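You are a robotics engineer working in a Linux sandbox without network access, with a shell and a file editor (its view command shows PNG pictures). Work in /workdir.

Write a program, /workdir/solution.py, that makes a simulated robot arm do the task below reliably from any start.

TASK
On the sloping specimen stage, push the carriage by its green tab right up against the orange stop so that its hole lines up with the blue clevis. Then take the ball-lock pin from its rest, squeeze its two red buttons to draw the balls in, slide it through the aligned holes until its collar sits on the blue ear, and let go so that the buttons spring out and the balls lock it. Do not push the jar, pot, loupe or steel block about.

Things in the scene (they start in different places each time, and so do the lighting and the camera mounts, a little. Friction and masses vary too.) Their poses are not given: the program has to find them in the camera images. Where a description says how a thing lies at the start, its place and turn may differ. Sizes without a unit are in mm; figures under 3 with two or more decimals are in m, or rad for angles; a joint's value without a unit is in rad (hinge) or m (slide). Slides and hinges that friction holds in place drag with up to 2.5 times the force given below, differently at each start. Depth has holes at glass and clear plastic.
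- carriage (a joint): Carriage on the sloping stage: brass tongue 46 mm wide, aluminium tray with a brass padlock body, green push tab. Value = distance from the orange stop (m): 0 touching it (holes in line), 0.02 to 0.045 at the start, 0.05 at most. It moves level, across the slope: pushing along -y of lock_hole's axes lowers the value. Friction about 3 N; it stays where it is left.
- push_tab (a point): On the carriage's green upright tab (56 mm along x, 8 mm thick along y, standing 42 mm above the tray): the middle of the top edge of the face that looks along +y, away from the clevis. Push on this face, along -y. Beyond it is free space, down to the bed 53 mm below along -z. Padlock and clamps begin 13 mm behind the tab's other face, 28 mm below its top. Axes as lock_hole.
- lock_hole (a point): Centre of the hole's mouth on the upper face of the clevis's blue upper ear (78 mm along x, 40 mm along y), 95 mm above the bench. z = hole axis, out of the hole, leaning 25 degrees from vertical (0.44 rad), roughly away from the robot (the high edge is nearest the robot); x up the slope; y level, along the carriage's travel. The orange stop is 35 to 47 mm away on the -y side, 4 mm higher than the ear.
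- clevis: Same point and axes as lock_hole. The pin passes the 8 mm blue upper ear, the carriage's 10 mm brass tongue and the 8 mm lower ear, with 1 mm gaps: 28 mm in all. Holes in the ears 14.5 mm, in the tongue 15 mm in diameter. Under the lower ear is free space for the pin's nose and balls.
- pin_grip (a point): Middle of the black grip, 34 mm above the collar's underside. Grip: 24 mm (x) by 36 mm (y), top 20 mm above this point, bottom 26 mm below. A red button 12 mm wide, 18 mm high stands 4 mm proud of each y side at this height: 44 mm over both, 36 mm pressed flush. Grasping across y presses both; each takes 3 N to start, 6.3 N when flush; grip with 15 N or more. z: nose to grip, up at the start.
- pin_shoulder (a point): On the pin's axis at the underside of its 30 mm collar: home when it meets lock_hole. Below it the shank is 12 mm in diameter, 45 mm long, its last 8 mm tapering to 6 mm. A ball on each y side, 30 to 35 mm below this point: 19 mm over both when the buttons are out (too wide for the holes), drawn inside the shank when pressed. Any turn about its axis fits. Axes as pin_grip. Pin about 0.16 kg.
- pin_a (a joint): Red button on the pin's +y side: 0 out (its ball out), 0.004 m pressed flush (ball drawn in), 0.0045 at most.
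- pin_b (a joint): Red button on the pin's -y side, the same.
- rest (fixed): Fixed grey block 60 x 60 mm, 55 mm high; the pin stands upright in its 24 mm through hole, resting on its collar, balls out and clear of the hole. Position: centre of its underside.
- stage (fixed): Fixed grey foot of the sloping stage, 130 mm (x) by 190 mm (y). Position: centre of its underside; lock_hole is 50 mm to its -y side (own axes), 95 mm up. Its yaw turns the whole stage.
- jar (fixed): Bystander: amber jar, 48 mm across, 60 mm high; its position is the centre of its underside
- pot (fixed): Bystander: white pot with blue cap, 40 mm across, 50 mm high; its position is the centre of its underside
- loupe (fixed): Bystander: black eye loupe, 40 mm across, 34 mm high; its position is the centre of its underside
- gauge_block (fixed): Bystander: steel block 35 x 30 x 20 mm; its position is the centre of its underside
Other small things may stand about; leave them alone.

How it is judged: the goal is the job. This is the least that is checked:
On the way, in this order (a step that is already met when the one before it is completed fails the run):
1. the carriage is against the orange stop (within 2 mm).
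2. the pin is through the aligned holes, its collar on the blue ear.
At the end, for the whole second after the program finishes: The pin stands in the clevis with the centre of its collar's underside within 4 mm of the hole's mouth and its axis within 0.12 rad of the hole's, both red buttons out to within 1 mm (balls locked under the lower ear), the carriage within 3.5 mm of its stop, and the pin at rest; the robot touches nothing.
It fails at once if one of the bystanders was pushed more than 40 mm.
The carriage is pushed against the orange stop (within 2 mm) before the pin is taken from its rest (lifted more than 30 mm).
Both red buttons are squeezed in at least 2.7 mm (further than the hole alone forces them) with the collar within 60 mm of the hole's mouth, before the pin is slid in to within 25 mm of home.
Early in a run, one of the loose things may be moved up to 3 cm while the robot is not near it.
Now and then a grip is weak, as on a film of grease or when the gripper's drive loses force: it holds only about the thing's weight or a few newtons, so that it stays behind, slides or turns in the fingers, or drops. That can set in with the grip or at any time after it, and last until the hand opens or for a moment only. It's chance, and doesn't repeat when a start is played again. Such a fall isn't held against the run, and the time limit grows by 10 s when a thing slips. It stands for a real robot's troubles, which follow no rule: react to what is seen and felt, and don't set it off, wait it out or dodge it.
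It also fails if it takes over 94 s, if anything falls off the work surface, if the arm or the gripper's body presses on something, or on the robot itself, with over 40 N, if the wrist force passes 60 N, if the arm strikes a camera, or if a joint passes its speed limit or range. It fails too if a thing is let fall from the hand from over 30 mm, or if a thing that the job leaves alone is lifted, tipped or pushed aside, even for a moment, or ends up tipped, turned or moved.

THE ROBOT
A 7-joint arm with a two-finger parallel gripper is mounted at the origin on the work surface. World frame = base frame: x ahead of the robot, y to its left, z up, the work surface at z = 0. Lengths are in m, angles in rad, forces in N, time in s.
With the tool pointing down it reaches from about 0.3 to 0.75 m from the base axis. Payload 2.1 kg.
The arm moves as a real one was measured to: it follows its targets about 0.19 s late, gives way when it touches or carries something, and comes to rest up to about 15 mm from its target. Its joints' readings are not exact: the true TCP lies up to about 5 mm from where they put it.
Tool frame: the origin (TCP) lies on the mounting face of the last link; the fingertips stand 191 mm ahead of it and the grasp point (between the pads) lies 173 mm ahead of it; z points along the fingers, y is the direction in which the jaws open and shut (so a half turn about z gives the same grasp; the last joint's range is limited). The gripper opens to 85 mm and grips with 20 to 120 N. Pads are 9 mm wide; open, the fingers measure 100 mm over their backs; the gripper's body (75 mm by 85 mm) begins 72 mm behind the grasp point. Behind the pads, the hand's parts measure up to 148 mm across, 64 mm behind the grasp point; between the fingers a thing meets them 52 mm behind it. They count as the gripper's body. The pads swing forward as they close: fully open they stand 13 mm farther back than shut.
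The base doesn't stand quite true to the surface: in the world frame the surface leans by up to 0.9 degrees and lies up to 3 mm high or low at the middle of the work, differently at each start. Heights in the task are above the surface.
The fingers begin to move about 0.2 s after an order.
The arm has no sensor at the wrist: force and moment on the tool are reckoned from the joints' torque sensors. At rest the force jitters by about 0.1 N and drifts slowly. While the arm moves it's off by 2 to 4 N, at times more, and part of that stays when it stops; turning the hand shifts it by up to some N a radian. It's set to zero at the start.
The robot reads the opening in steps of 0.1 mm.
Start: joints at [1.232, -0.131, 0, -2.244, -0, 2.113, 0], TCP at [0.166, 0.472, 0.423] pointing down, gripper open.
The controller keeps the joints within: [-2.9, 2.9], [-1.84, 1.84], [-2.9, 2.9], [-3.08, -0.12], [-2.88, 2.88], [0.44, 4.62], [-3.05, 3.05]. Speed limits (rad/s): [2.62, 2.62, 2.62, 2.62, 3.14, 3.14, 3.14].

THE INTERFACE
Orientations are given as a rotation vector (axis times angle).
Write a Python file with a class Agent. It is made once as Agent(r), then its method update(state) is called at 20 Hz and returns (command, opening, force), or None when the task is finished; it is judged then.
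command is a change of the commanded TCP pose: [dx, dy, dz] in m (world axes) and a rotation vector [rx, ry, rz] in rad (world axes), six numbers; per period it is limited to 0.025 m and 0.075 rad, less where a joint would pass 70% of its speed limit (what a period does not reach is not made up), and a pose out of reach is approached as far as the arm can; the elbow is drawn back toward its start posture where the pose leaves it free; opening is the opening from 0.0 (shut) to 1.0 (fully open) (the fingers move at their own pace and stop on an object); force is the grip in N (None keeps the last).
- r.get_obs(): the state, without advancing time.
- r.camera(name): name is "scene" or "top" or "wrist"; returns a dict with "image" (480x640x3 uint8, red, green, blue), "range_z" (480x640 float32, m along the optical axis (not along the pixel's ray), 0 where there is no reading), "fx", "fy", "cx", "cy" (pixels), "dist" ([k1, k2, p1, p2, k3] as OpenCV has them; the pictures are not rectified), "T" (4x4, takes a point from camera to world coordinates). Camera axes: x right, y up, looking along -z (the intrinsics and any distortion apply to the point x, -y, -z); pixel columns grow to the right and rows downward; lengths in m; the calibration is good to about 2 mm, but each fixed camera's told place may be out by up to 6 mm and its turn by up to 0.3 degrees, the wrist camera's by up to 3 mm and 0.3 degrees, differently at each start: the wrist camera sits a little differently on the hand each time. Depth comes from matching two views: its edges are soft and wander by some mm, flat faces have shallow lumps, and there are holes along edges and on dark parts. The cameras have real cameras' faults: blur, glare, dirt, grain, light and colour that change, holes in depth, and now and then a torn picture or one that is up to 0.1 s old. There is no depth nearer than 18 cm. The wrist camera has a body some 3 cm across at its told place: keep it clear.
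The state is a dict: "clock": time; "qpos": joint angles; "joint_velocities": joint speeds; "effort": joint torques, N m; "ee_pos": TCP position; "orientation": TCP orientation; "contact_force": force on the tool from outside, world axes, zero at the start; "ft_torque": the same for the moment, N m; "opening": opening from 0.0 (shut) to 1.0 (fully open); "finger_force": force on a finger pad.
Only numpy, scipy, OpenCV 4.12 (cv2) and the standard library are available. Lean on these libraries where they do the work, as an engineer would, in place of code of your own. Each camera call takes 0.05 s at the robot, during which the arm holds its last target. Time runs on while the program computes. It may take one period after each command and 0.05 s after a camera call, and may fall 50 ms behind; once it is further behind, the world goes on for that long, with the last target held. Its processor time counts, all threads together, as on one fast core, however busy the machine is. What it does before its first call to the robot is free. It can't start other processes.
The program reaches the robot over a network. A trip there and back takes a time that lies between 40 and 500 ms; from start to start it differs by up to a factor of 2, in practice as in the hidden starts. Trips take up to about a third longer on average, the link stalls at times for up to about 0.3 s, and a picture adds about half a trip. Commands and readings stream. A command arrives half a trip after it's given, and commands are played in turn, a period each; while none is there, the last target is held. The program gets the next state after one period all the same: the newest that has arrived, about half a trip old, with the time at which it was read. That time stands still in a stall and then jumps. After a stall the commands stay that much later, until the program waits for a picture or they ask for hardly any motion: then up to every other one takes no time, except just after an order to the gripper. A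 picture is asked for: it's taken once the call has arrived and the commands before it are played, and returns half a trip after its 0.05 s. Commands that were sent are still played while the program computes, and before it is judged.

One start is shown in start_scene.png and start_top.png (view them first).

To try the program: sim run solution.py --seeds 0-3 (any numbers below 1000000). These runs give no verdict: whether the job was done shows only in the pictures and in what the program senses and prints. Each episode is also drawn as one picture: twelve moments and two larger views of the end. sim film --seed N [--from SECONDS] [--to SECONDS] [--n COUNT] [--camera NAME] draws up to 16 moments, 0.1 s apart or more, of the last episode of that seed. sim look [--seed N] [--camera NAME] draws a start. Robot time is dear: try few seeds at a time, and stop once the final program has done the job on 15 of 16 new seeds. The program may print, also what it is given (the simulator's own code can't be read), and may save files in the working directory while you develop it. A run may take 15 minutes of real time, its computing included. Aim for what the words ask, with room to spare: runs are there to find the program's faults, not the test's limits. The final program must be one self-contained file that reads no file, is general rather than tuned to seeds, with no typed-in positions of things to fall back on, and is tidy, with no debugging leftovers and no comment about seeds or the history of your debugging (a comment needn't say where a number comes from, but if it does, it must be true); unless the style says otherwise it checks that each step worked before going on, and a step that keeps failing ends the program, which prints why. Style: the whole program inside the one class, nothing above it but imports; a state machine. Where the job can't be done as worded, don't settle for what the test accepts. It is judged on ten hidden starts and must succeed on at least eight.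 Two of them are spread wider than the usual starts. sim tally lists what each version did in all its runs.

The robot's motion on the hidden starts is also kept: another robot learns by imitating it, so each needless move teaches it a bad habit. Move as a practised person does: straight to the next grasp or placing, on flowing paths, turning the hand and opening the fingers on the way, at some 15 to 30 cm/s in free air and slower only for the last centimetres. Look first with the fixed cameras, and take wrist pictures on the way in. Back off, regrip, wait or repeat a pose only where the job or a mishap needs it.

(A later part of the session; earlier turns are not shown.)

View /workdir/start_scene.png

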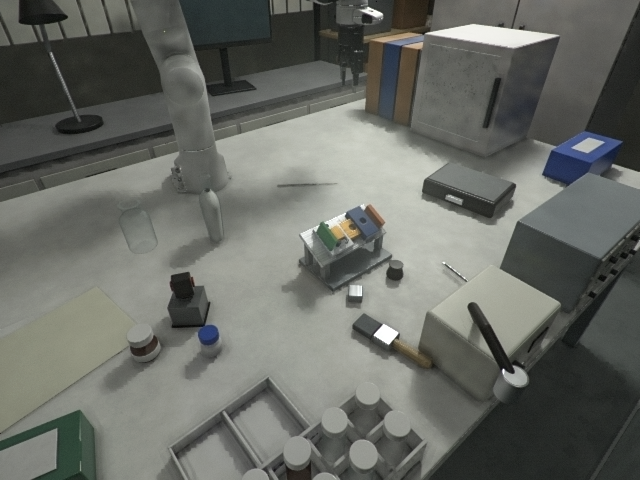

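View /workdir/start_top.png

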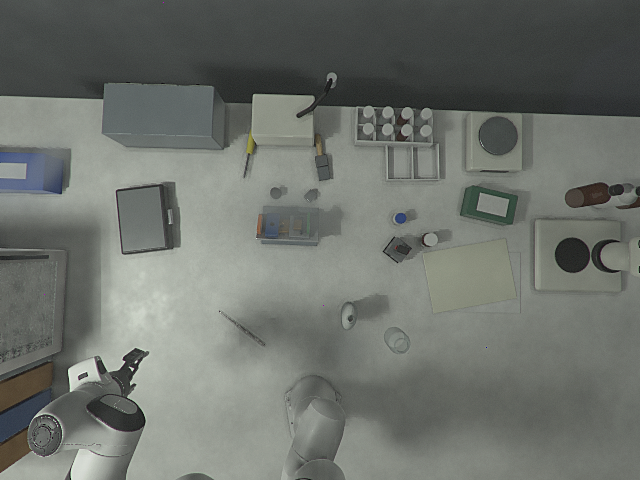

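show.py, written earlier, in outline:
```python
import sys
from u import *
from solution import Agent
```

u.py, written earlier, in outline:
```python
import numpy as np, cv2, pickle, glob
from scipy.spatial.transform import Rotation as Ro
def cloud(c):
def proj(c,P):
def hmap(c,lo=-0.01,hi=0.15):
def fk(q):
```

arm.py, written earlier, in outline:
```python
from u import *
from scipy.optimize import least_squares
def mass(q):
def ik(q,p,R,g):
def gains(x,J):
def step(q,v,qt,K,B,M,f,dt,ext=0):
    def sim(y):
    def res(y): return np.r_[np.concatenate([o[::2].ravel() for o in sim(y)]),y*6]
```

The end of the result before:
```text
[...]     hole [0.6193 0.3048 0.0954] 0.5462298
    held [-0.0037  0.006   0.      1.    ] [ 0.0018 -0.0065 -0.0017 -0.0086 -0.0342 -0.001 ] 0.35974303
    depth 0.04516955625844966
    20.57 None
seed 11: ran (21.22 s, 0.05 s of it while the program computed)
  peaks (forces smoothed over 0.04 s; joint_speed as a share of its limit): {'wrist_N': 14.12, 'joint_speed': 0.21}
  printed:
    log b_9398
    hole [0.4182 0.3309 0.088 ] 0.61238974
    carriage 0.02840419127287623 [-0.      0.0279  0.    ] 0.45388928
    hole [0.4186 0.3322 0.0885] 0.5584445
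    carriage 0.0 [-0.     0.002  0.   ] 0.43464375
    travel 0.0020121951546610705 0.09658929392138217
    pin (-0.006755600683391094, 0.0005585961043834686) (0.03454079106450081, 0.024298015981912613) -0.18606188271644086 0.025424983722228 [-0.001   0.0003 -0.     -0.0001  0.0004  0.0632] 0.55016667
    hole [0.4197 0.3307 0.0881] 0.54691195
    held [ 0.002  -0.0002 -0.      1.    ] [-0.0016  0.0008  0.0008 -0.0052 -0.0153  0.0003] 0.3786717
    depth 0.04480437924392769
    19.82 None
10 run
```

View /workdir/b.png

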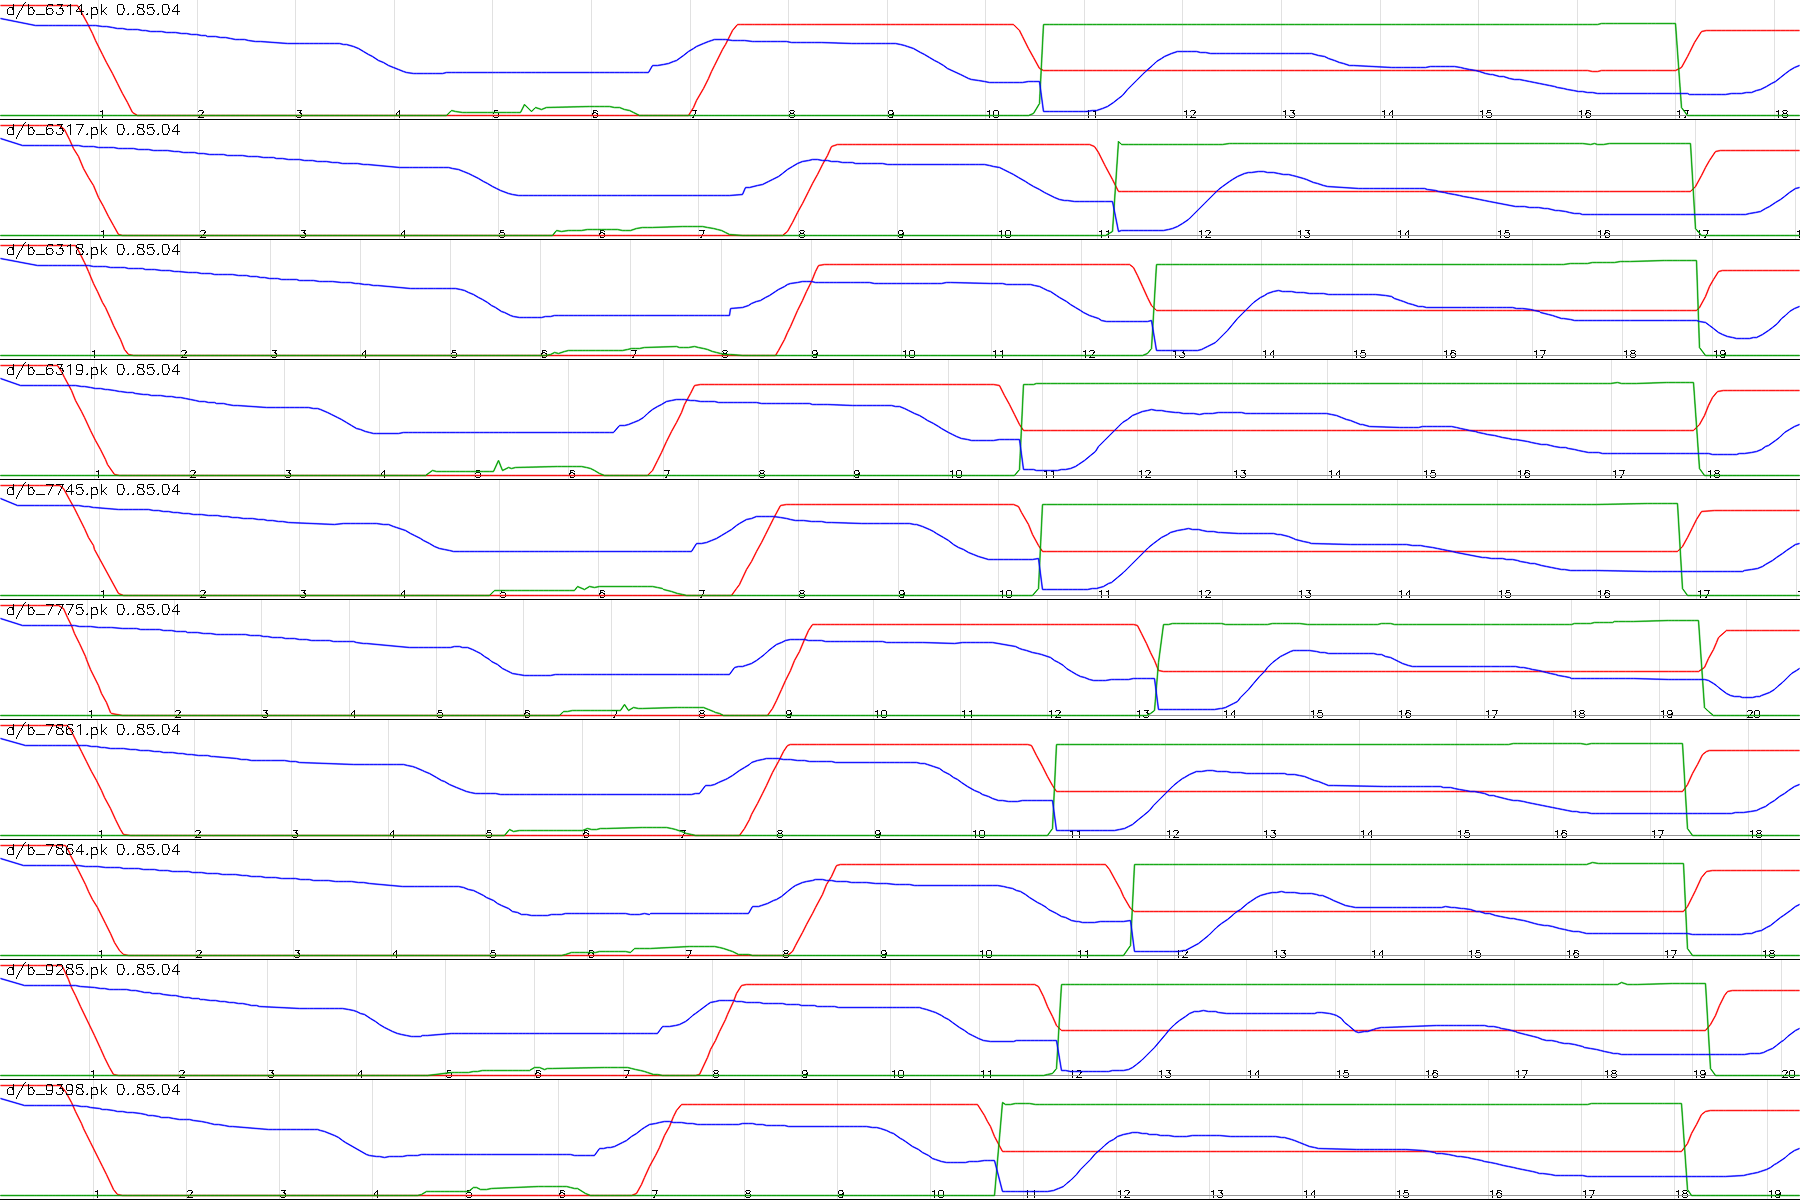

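```bash
cd /workdir; cat > v7.py <<'E'
from show import *
ims=[]
for f in sorted(glob.glob('d/%s*.pk'%sys.argv[1])):
    log,pics=pickle.load(open(f,'rb'))
    n,p,o,d=[x for x in pics if x[0]==sys.argv[2]][0]
    im=cv2.resize(overlay(p)[220:620,310:570],None,fx=1.8,fy=1.8,interpolation=cv2.INTER_CUBIC);cv2.putText(im,f[2:-3],(5,25),0,.8,(0,0,255),2);ims.append(im)
cv2.imwrite('a.png',np.vstack([np.hstack(ims[:5]),np.hstack(ims[5:10])]))
E
python3 v7.py b_ carry; python3 - <<'E'
from u import *
for f in sorted(glob.glob('d/b_*.pk')):
    log,pics=pickle.load(open(f,'rb'));H=log[-1]['hole']
    L=np.array([(l['wp']-H[:3,3])@H[:3,:3]*1e3 for l in log if l['state']=='insert'])
    q=np.array([l['st']['qpos'] for l in log])
    print(f,[L[np.argmax(L[:,2]<z)].round(1) for z in (20,10,3,-10,-40)],q[:,3].max().round(2),q[:,5].min().round(2), q[:,6].max().round(2))
E
```

View /workdir/a.png

```text
d/b_6314.pk [array([ 0.5,  1.9, 18.9]), array([0.2, 2.1, 9.1]), array([0.4, 1.8, 1.1]), array([ -1. ,   0.1, -11.7]), array([ -0.8,   0.7, -40.7])] -1.67 1.88 0.69
d/b_6317.pk [array([ 0.8, -0.4, 17.2]), array([ 0.5, -0.5,  8.5]), array([ 0.6, -0.4,  0.5]), array([  1. ,   0.3, -20.7]), array([  1. ,   0.1, -41.5])] -1.86 1.95 0.51
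d/b_6318.pk [array([ 1.5, -0.6, 19.2]), array([-0.2, -1.9,  8. ]), array([-1. , -2.1,  2.9]), array([ 0.5, -4.3, 32.3]), array([ 0.5, -4.3, 32.3])] -1.32 1.74 1.33
d/b_6319.pk [array([-0.7, -0.4, 18.7]), array([-1. ,  1.1,  6.8]), array([-1. ,  1.5,  1.9]), array([  1. ,   0. , -11.5]), array([  1.1,   0.1, -40.8])] -1.85 1.94 0.77
d/b_7745.pk [array([ 1.1,  1.1, 19. ]), array([1. , 2.1, 8.1]), array([ 0.7,  1.2, -5.6]), array([ -0.7,   1.5, -11.8]), array([ -0. ,   1.9, -40.3])] -2.07 1.94 0.31
d/b_7775.pk [array([-2.3,  2.2, 19.4]), array([-2.3, -0.1,  8.3]), array([-2.2, -0.7,  1.8]), array([ 1. , -1.5, 32.2]), array([ 1. , -1.5, 32.2])] -1.42 1.79 0.44
d/b_7861.pk [array([ 1.4,  0.4, 17.9]), array([0.8, 1.7, 7.3]), array([0.6, 2.2, 2.9]), array([  1.1,   1.2, -12.7]), array([  2.2,   1.5, -41.4])] -1.83 1.89 0.21
d/b_7864.pk [array([ 2., -1., 19.]), array([ 1.5, -0.4,  7.7]), array([ 1. , -0.2,  2.2]), array([ -0.1,  -0.2, -10.1]), array([ -0.2,   0. , -41.2])] -1.37 1.77 0.87
d/b_9285.pk [array([ 1.9,  2.6, 17.6]), array([-3.3,  0.7,  4.7]), array([-3.8,  0.5,  2.2]), array([ -3.8,   2.2, -10.2]), array([ -3. ,   2.3, -40.6])] -0.85 1.53 0.64
d/b_9398.pk [array([ 1.3,  0.8, 19.1]), array([1.3, 1.4, 7.8]), array([1.2, 1.6, 2.3]), array([  1.8,  -0.4, -11.7]), array([  2.6,  -0.3, -41.2])] -1.93 2.0 0.82
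```

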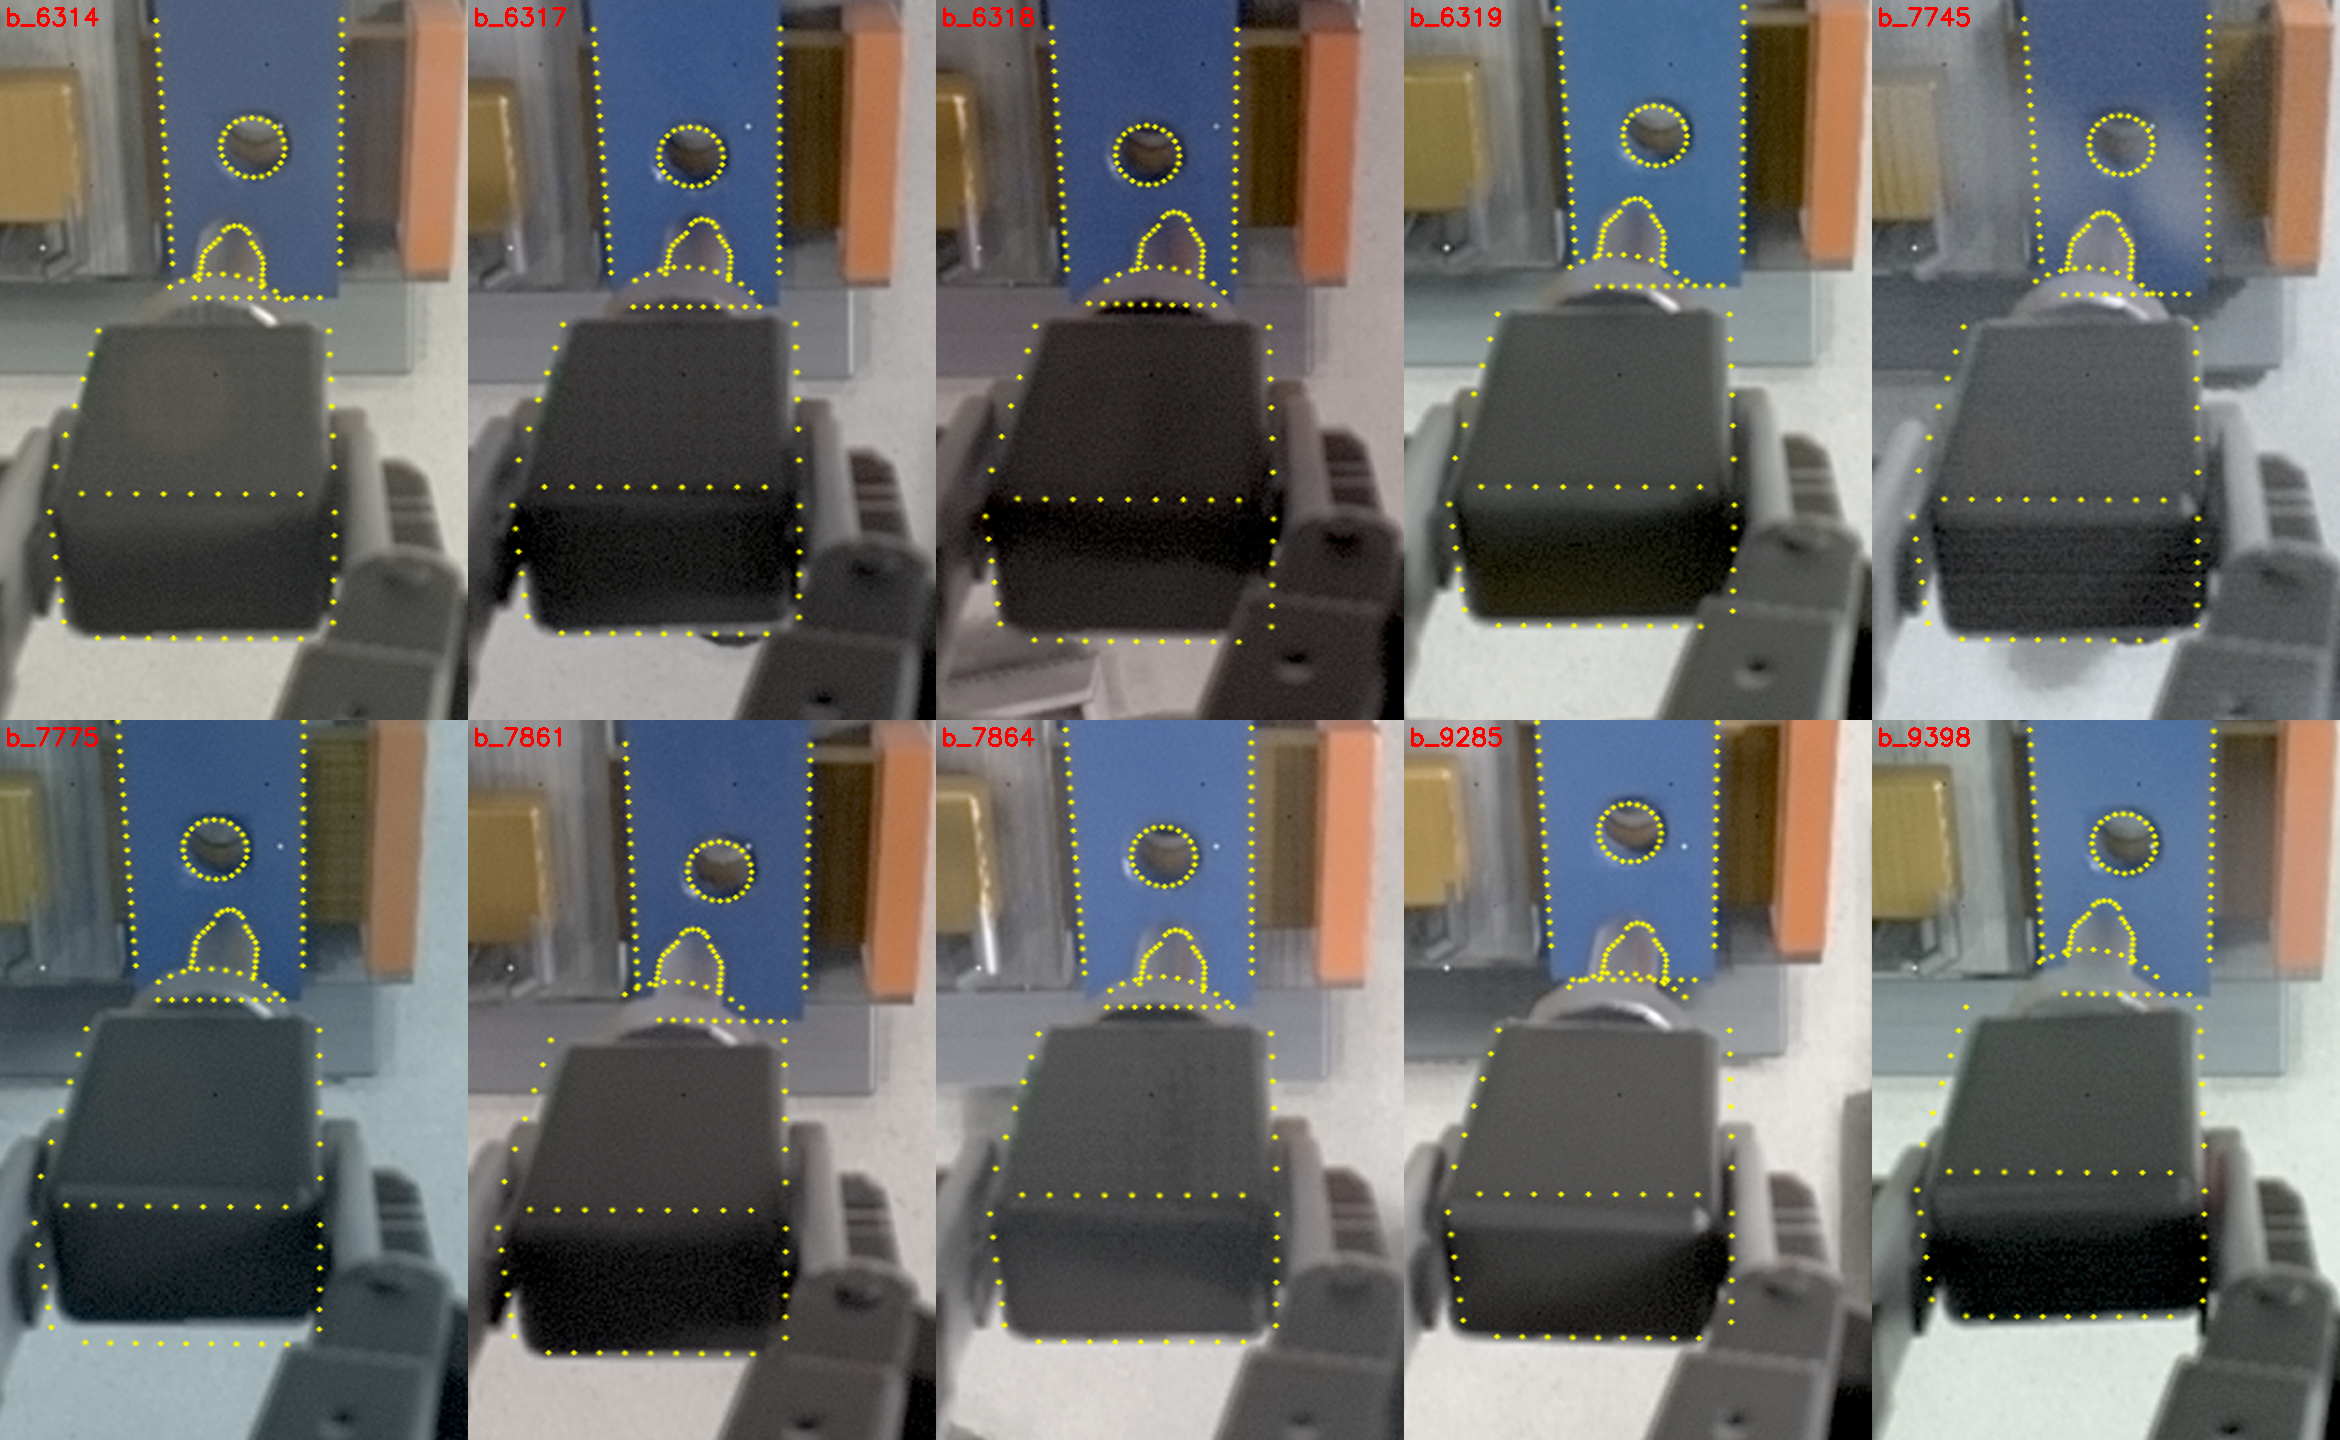

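```bash
cd /workdir; cat > v8.py <<'E'
from show import *
ims=[]
for f in ('d/b_6318.pk','d/b_7775.pk'):
    log,pics=pickle.load(open(f,'rb'));a=Agent(None)
    for n,p,o,d in pics[4:6]:
        im=cv2.resize((255*(p['image'][170:290,250:350,::-1]/255)**.6).astype(np.uint8),None,fx=6,fy=6,interpolation=cv2.INTER_CUBIC)
        if n=='insert':
            a.obs=o;a.hole=d['hole'];a.bench=d['bench'];h=a.fit_hole(p);print(a.local(a.hole,h[:3,3]))
            for fr,pts,c in((d['hole'],a.arc(.00725,0,np.linspace(0,6.28,20))[:,:3],(0,255,255)),(a.hand()@d['held'],a.pin_edges([1,0,0])[:,:3],(0,255,0))):
                for uv in a.project(p,fr,pts): cv2.circle(im,tuple(((uv-[250,170])*6+2.5).astype(int)),2,c,-1)
        ims.append(im)
    H=log[-1]['hole']
    for l in [l for l in log if l['state']=='insert'][::2]: print('%.2f'%l['st']['clock'],((l['wp']-H[:3,3])@H[:3,:3]*1e3).round(1),(l['st']['contact_force']@H[:3,:3]).round(1),l['st']['joint_velocities'].round(2))
cv2.imwrite('a.png',np.hstack(ims))
E
python3 v8.py
```

View /workdir/a.png

```text
hole [ 0.5719 -0.1641  0.0916] 0.4613206
[ 0.0008 -0.0008 -0.001 ]
16.22 [ 0.5 -4.3 32.3] [-5.5  1.6  0.5] [-0.04  0.    0.03 -0.   -0.    0.02 -0.  ]
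16.32 [ 0.3 -3.7 32.4] [-5.8  1.8  0.3] [-0.02  0.    0.01 -0.    0.    0.   -0.  ]
16.42 [ 0.3 -3.2 32.3] [-5.7  1.8  0.2] [-0.01  0.    0.01  0.   -0.    0.   -0.  ]
16.51 [ 0.3 -2.9 32.3] [-6.2  1.4  0.5] [-0.    0.    0.    0.   -0.01 -0.    0.02]
16.60 [ 0.5 -1.4 32.2] [-6.4  0.7  0.7] [-0.01 -0.    0.    0.   -0.06 -0.    0.04]
16.72 [ 0.8  0.7 32.2] [-5.7  0.5  0.6] [-0.02 -0.    0.03  0.   -0.05 -0.    0.05]
16.82 [ 0.9  1.4 31.6] [-4.9  1.2  1.4] [-0.03  0.02  0.04 -0.   -0.04  0.    0.04]
16.89 [ 1.1  1.3 30.1] [-5.1  1.3  1.8] [-0.03  0.02  0.04 -0.04 -0.01  0.    0.03]
17.02 [ 1.9  0.  23.5] [-5.2  2.   1.5] [-0.05  0.    0.06 -0.14 -0.    0.11 -0.  ]
17.09 [ 1.5 -0.6 19.2] [-5.   1.7  1.2] [-0.05 -0.    0.07 -0.16  0.    0.15 -0.  ]
17.23 [ 0.1 -1.7 10.2] [-6.2  0.5  0.7] [-0.05  0.    0.06 -0.17  0.    0.16  0.  ]
17.32 [-0.8 -2.   3.9] [-5.8  0.7  0.7] [-0.04  0.    0.04 -0.15 -0.    0.15 -0.  ]
17.43 [-2.3 -2.  -0.9] [-5.1  1.1  5.6] [-0.02 -0.02  0.03 -0.06 -0.    0.17  0.  ]
17.52 [-4.6 -1.7 -0.7] [-5.2  0.7  6.2] [-0.01 -0.04  0.02 -0.08 -0.02  0.11 -0.  ]
17.61 [-5.1 -1.3 -0.8] [-4.7  0.4  7.8] [ 0.   -0.07  0.02 -0.11 -0.04  0.11  0.  ]
17.72 [-5.3 -1.2 -1. ] [-4.2  0.1 10.5] [-0.   -0.08  0.02 -0.13 -0.04  0.12  0.  ]
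17.82 [-5.3 -1.2 -1.1] [-3.9  0.2 12.4] [-0.   -0.08  0.02 -0.12 -0.03  0.11  0.02]
17.91 [-5.3 -1.3 -1.3] [-4.   0.3 14.9] [-0.01 -0.07  0.02 -0.11 -0.02  0.11  0.02]
18.02 [-5.4 -1.3 -1.5] [-3.4  0.1 18.1] [-0.02 -0.05  0.02 -0.09 -0.    0.08  0.01]
18.09 [-5.4 -1.3 -1.6] [-2.7  0.6 20. ] [-0.04 -0.04  0.04 -0.06  0.    0.06  0.01]
hole [ 0.5386 -0.2082  0.0949] 0.44706562
[ 0.0006 -0.0011 -0.0009]
16.82 [ 1.  -1.5 32.2] [-1.4  4.  -2.2] [-0.02 -0.    0.02 -0.    0.    0.   -0.  ]
16.91 [ 1.  -1.3 32.2] [-1.3  4.2 -2.1] [-0.02  0.    0.01 -0.   -0.   -0.    0.  ]
16.99 [ 1.  -1.  32.2] [-1.4  4.2 -2.2] [-0.01  0.    0.    0.   -0.   -0.   -0.  ]
17.08 [ 1.1 -0.8 32.1] [-1.6  4.2 -2.4] [-0.  0.  0. -0.  0. -0.  0.]
17.19 [ 1.2 -0.3 32.2] [-1.5  3.7 -2.3] [-0.01  0.    0.    0.   -0.04  0.    0.03]
17.29 [ 1.   2.  32.1] [-1.6  3.8 -1.3] [-0.01 -0.01 -0.   -0.03 -0.06  0.06  0.03]
17.41 [ 0.1  4.  30.8] [-1.   4.  -1.5] [-0.01 -0.03  0.02 -0.11 -0.04  0.13  0.02]
17.50 [-0.9  4.1 28. ] [-1.5  4.1 -1.4] [-0.01 -0.05  0.04 -0.18 -0.03  0.18  0.01]
17.62 [-2.1  3.  22.4] [-0.8  3.  -0.5] [-0.02 -0.05  0.04 -0.21 -0.01  0.2  -0.  ]
17.71 [-2.4  1.6 16.8] [-1.9  4.1 -1.6] [-0.04 -0.04  0.06 -0.2   0.    0.17 -0.  ]
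17.81 [-2.4  0.3 10.7] [-0.9  3.4 -2.2] [-0.05 -0.03  0.06 -0.18  0.    0.15  0.  ]
17.92 [-2.2 -0.5  4.5] [-0.4  2.5 -1.6] [-0.05 -0.03  0.06 -0.17  0.    0.15 -0.  ]
17.99 [-2.1 -0.8  0.4] [-0.3  3.7 -0.9] [-0.04 -0.03  0.05 -0.17  0.    0.14 -0.  ]
18.10 [-4.  -0.7  0.1] [0.8 3.6 4.5] [-0.03 -0.07  0.03 -0.1  -0.    0.09  0.  ]
18.21 [-3.8 -0.7 -0.2] [1.2 3.6 6.2] [-0.02 -0.08  0.02 -0.12 -0.    0.12 -0.  ]
18.32 [-3.9 -0.7 -0.4] [1.5 3.4 9.2] [-0.01 -0.08  0.01 -0.13  0.    0.12 -0.  ]
18.42 [-3.9 -0.8 -0.5] [ 2.1  3.8 11.6] [-0.01 -0.07  0.01 -0.12 -0.    0.11 -0.  ]
18.48 [-3.9 -0.7 -0.6] [ 2.3  3.4 12.8] [-0.01 -0.06  0.01 -0.1  -0.01  0.1  -0.  ]
18.62 [-4.  -0.8 -0.9] [ 3.5  3.4 16.9] [-0.   -0.04  0.02 -0.06 -0.03  0.07  0.02]
18.71 [-4.4 -0.7 -1. ] [ 3.4  3.2 18.7] [-0.01 -0.01  0.02 -0.04 -0.02  0.09  0.02]
```

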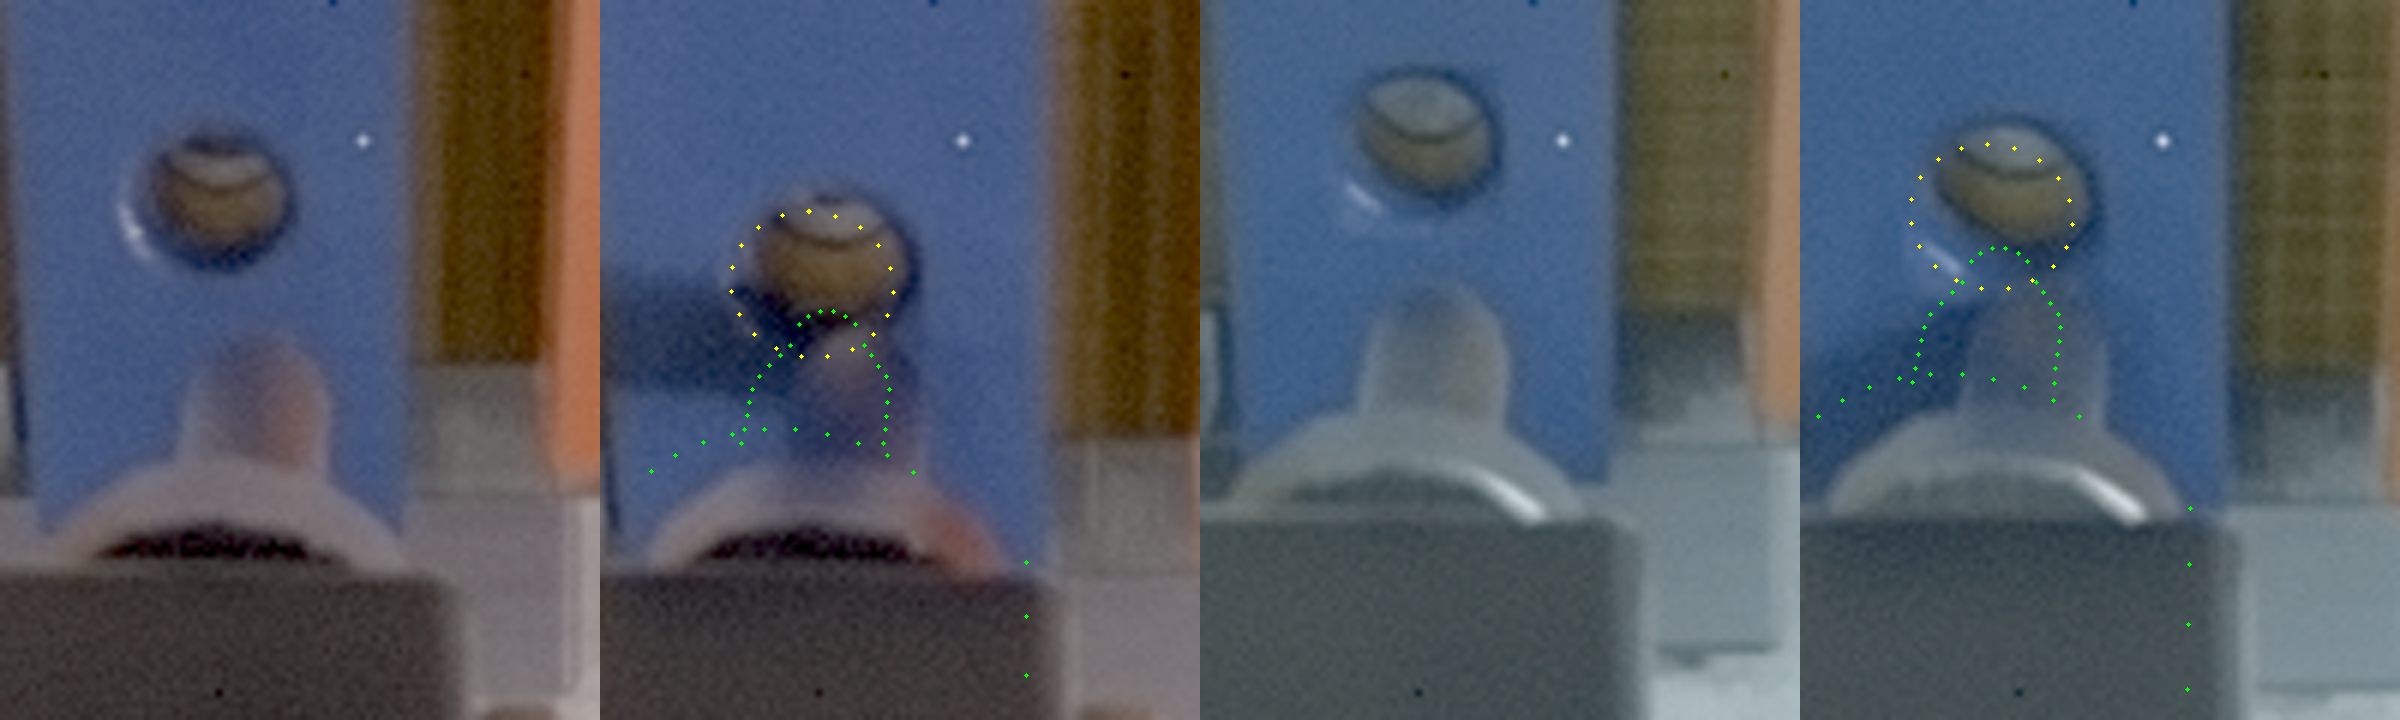

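```bash
cd /workdir; cat > fit2.py <<'E'
from arm import *
from multiprocessing import Pool
D=[]
for f in sorted(glob.glob('d/[ab]_*.pk')):
    log,pics=pickle.load(open(f,'rb'))
    t=np.array([l['st']['clock'] for l in log]);q=np.array([l['st']['qpos'] for l in log]);v=np.array([l['st']['joint_velocities'] for l in log]);st=[l['state'] for l in log]
    if q[:,3].max()>-1:continue
    qt=[Q0]
    for l in log: qt.append(ik(qt[-1],l['target'][:3,3],l['target'][:3,:3],.03))
    qt=np.array(qt[1:]);H=log[-1]['hole']
    pt=[p[2]['clock'] for p in pics];seg=sorted(set([0]+[int(np.searchsorted(t,c-1e-6)) for c in pt]+[len(t)]))
    ti=np.zeros(len(t))
    for a,b in zip(seg[:-1],seg[1:]):
        if b>a: ti[a:b]=np.median(t[a:b]-.05*np.arange(b-a))+.05*np.arange(b-a)
    zz=np.array([(l['wp']-H[:3,3])@H[:3,2] for l in log]);i0=st.index('insert')
    for a,b,w in ((st.index('view_pin')+6,st.index('carry')-5,0),(st.index('carry')+16,i0+np.argmax(zz[i0:]<.004),1.6)):
        ts=np.arange(t[a],t[b],.025);qs=np.array([np.interp(ts,t,q[:,j]) for j in range(7)]).T
        F=[fk(x) for x in qs];Js=np.array([x[2] for x in F]);Jn=Js.copy()
        for J,x in zip(Jn,F):J[:3]+=np.cross(J[3:].T,x[1][:,2]*.22).T
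        sp=np.linalg.norm(np.einsum('ijk,ik->ij',Jn,np.gradient(qs,.025,axis=0))[:,:3],axis=1)
        D.append(dict(ti=ti,qt=qt,ts=ts,Js=Js,Jn=Jn,Ms=[mass(x) for x in qs],qs=qs,v=v[a],w=w,wt=1/(1+cv2.blur(sp[:,None],(1,15))/.06)))
def sim(d,y,dl):
    x=X0*np.exp(y[:26]);T=np.array([np.interp(d['ts']-dl,d['ti'],d['qt'][:,j]) for j in range(7)]).T
    a=d['qs'][0].copy();v=d['v'].copy();E=[]
    for i,J in enumerate(d['Js']):
        E.append(d['Jn'][i]@(a-d['qs'][i])*[1,1,1,.1,.1,.05])
        K,B=gains(x,J);a,v=step(a,v,T[i],K,B,d['Ms'][i]*np.exp(y[28]*.3)+x[25]*np.eye(7),x[18:25],.025,J[2]*(y[26]*3-2.4)-d['Jn'][i][2]*d['w']*np.exp(y[27]))
    return np.array(E)*1e3*d['wt']
def delay(a):
    k,y=a;c=np.arange(.12,.42,.015);return c[np.argmin([np.abs(sim(D[k],y,x)).mean() for x in c])]
def res(a):
    y,dl=a;return np.r_[np.concatenate([sim(d,y,x)[::2].ravel() for d,x in zip(D,dl)]),y*8]
if __name__=='__main__':
  y=np.r_[np.log(np.r_[40,30,50,25,35,25,10,430,16,4,6,5,5,3,2,1,37,2,.5,.8,.5,.8,.85,.7,.3,.05]/X0),0,0,0]
  with Pool(4) as P:
    for it in range(3):
        dl=P.map(delay,[(k,y) for k in range(len(D))]);print(np.round(dl,2),np.abs(res((y,dl))).mean())
        def jac(y):
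            r=P.map(res,[(y,dl)]+[(y+.03*e,dl) for e in np.eye(29)]);return (np.array(r[1:])-r[0]).T/.03
        y=least_squares(lambda y:res((y,dl)),y,jac,loss='soft_l1',f_scale=.4,max_nfev=6).x
        print(X0*np.exp(y[:26]),y[26:])
  np.save('arm2.npy',y)
  for d,x in zip(D,dl):print(sim(d,y,x).mean(0).round(1),sim(d,y,x).std(0).round(1))
  plot([('%d'%k,D[k]['ts'],(sim(D[k],y,dl[k])/D[k]['wt']).T[:3].clip(-5,5)) for k in range(1,16,2)],'b.png',H=120)
E
time OMP_NUM_THREADS=1 python3 fit2.py
```

```text
[0.26 0.29 0.26 0.27 0.26 0.33 0.27 0.27 0.36 0.27 0.23 0.26 0.27 0.33 0.33 0.41 0.27 0.41 0.29 0.33 0.3  0.32] 0.3165250672334243
[ 69.3296  14.933   66.4326  28.3755  37.6418  24.0615   9.1479 476.7696  18.0601   4.1872   3.6049   5.128    6.094    2.5994   2.2459   1.0315  41.193
   2.0394   1.3941   0.9855   0.8921   0.7591   0.942    0.6797   0.3132   0.0467] [-0.1476 -0.038  -0.1819]
[0.26 0.29 0.26 0.27 0.26 0.33 0.27 0.27 0.36 0.27 0.23 0.26 0.27 0.33 0.33 0.41 0.27 0.41 0.29 0.33 0.3  0.32] 0.26845586652972536
[ 78.7957  15.3097  67.1974  27.7704  26.194   24.1046   9.3029 453.3174  17.4016   4.0487   3.5636   4.9241   5.9735   1.7541   2.2859   1.0247  39.1629
   2.0394   1.6865   0.9616   0.992    0.7337   0.7114   0.6684   0.3177   0.0541] [-0.103  -0.0725 -0.2695]
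[0.26 0.29 0.26 0.27 0.26 0.33 0.27 0.27 0.36 0.27 0.23 0.26 0.27 0.33 0.33 0.41 0.27 0.41 0.29 0.33 0.3  0.32] 0.2680381965622637
[ 78.7607  15.306   67.2082  27.7213  26.1983  24.0984   9.3053 452.7367  17.4011   4.0497   3.5596   4.9207   5.957    1.7539   2.2845   1.0245  39.0856
   2.0405   1.6863   0.9604   0.9918   0.7341   0.711    0.6679   0.3176   0.0541] [-0.1029 -0.0728 -0.2698]
[-0.2  0.4 -0.3  0.  -0.1  0. ] [0.3 0.5 0.3 0.1 0.2 0.2]
[-0.1  0.2  0.1  0.1 -0.   0. ] [0.2 0.5 0.6 0.1 0.1 0. ]
[-0.4  0.2 -0.   0.  -0.   0. ] [0.2 0.5 0.2 0.  0.1 0. ]
[-0.3  0.3 -0.1 -0.  -0.   0. ] [0.2 0.3 0.3 0.  0.  0. ]
[-0.2  0.3 -0.   0.  -0.1  0. ] [0.2 0.4 0.2 0.  0.1 0. ]
[ 0.   0.1  0.3  0.1 -0.1  0. ] [0.3 0.4 0.6 0.1 0.1 0. ]
[-0.2  0.2  0.3 -0.  -0.1  0. ] [0.2 0.3 0.5 0.1 0.1 0.1]
[-0.2  0.5  0.1  0.1 -0.1  0.1] [0.1 0.5 0.5 0.  0.  0. ]
[-0.3  0.5  0.8  0.1 -0.1 -0. ] [0.5 0.8 1.5 0.1 0.1 0.2]
[-0.2  0.4 -0.6  0.1  0.   0. ] [0.1 0.6 0.6 0.1 0.  0. ]
[-0.3  0.3  0.   0.1 -0.1  0. ] [0.2 0.5 0.4 0.1 0.1 0. ]
[-0.2  0.2 -0.1  0.1 -0.   0. ] [0.2 0.6 0.3 0.1 0.  0. ]
[-0.1  0.2 -0.   0.1 -0.1  0. ] [0.4 0.5 0.3 0.1 0.1 0. ]
[-0.3  0.1 -0.2  0.1  0.   0.1] [0.4 0.3 0.7 0.1 0.1 0.1]
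[-0.2  0.2 -0.9 -0.  -0.1 -0. ] [0.5 0.7 2.8 0.1 0.2 0.2]
[ 0.1 -1.3  0.5  0.1  0.2  0. ] [0.4 2.5 2.  0.1 0.3 0.1]
[-0.2  0.3 -0.3  0.1 -0.1  0. ] [0.3 0.5 0.4 0.1 0.2 0.1]
[-0.1  0.6  0.5  0.1  0.   0.1] [0.5 0.9 1.  0.  0.2 0.1]
[-0.3  0.4  0.1  0.  -0.1  0. ] [0.3 0.5 0.3 0.1 0.2 0.1]
[-0.1  0.4  0.3  0.  -0.1  0.1] [0.3 0.4 0.5 0.1 0.1 0.1]
[-0.3  0.2 -0.   0.1 -0.1  0. ] [0.4 0.6 0.3 0.1 0.1 0. ]
[-0.3  0.3 -0.4  0.1 -0.   0. ] [0.3 0.6 0.8 0.1 0.1 0.1]

real	0m49.505s
user	2m35.015s
sys	0m0.204s
```

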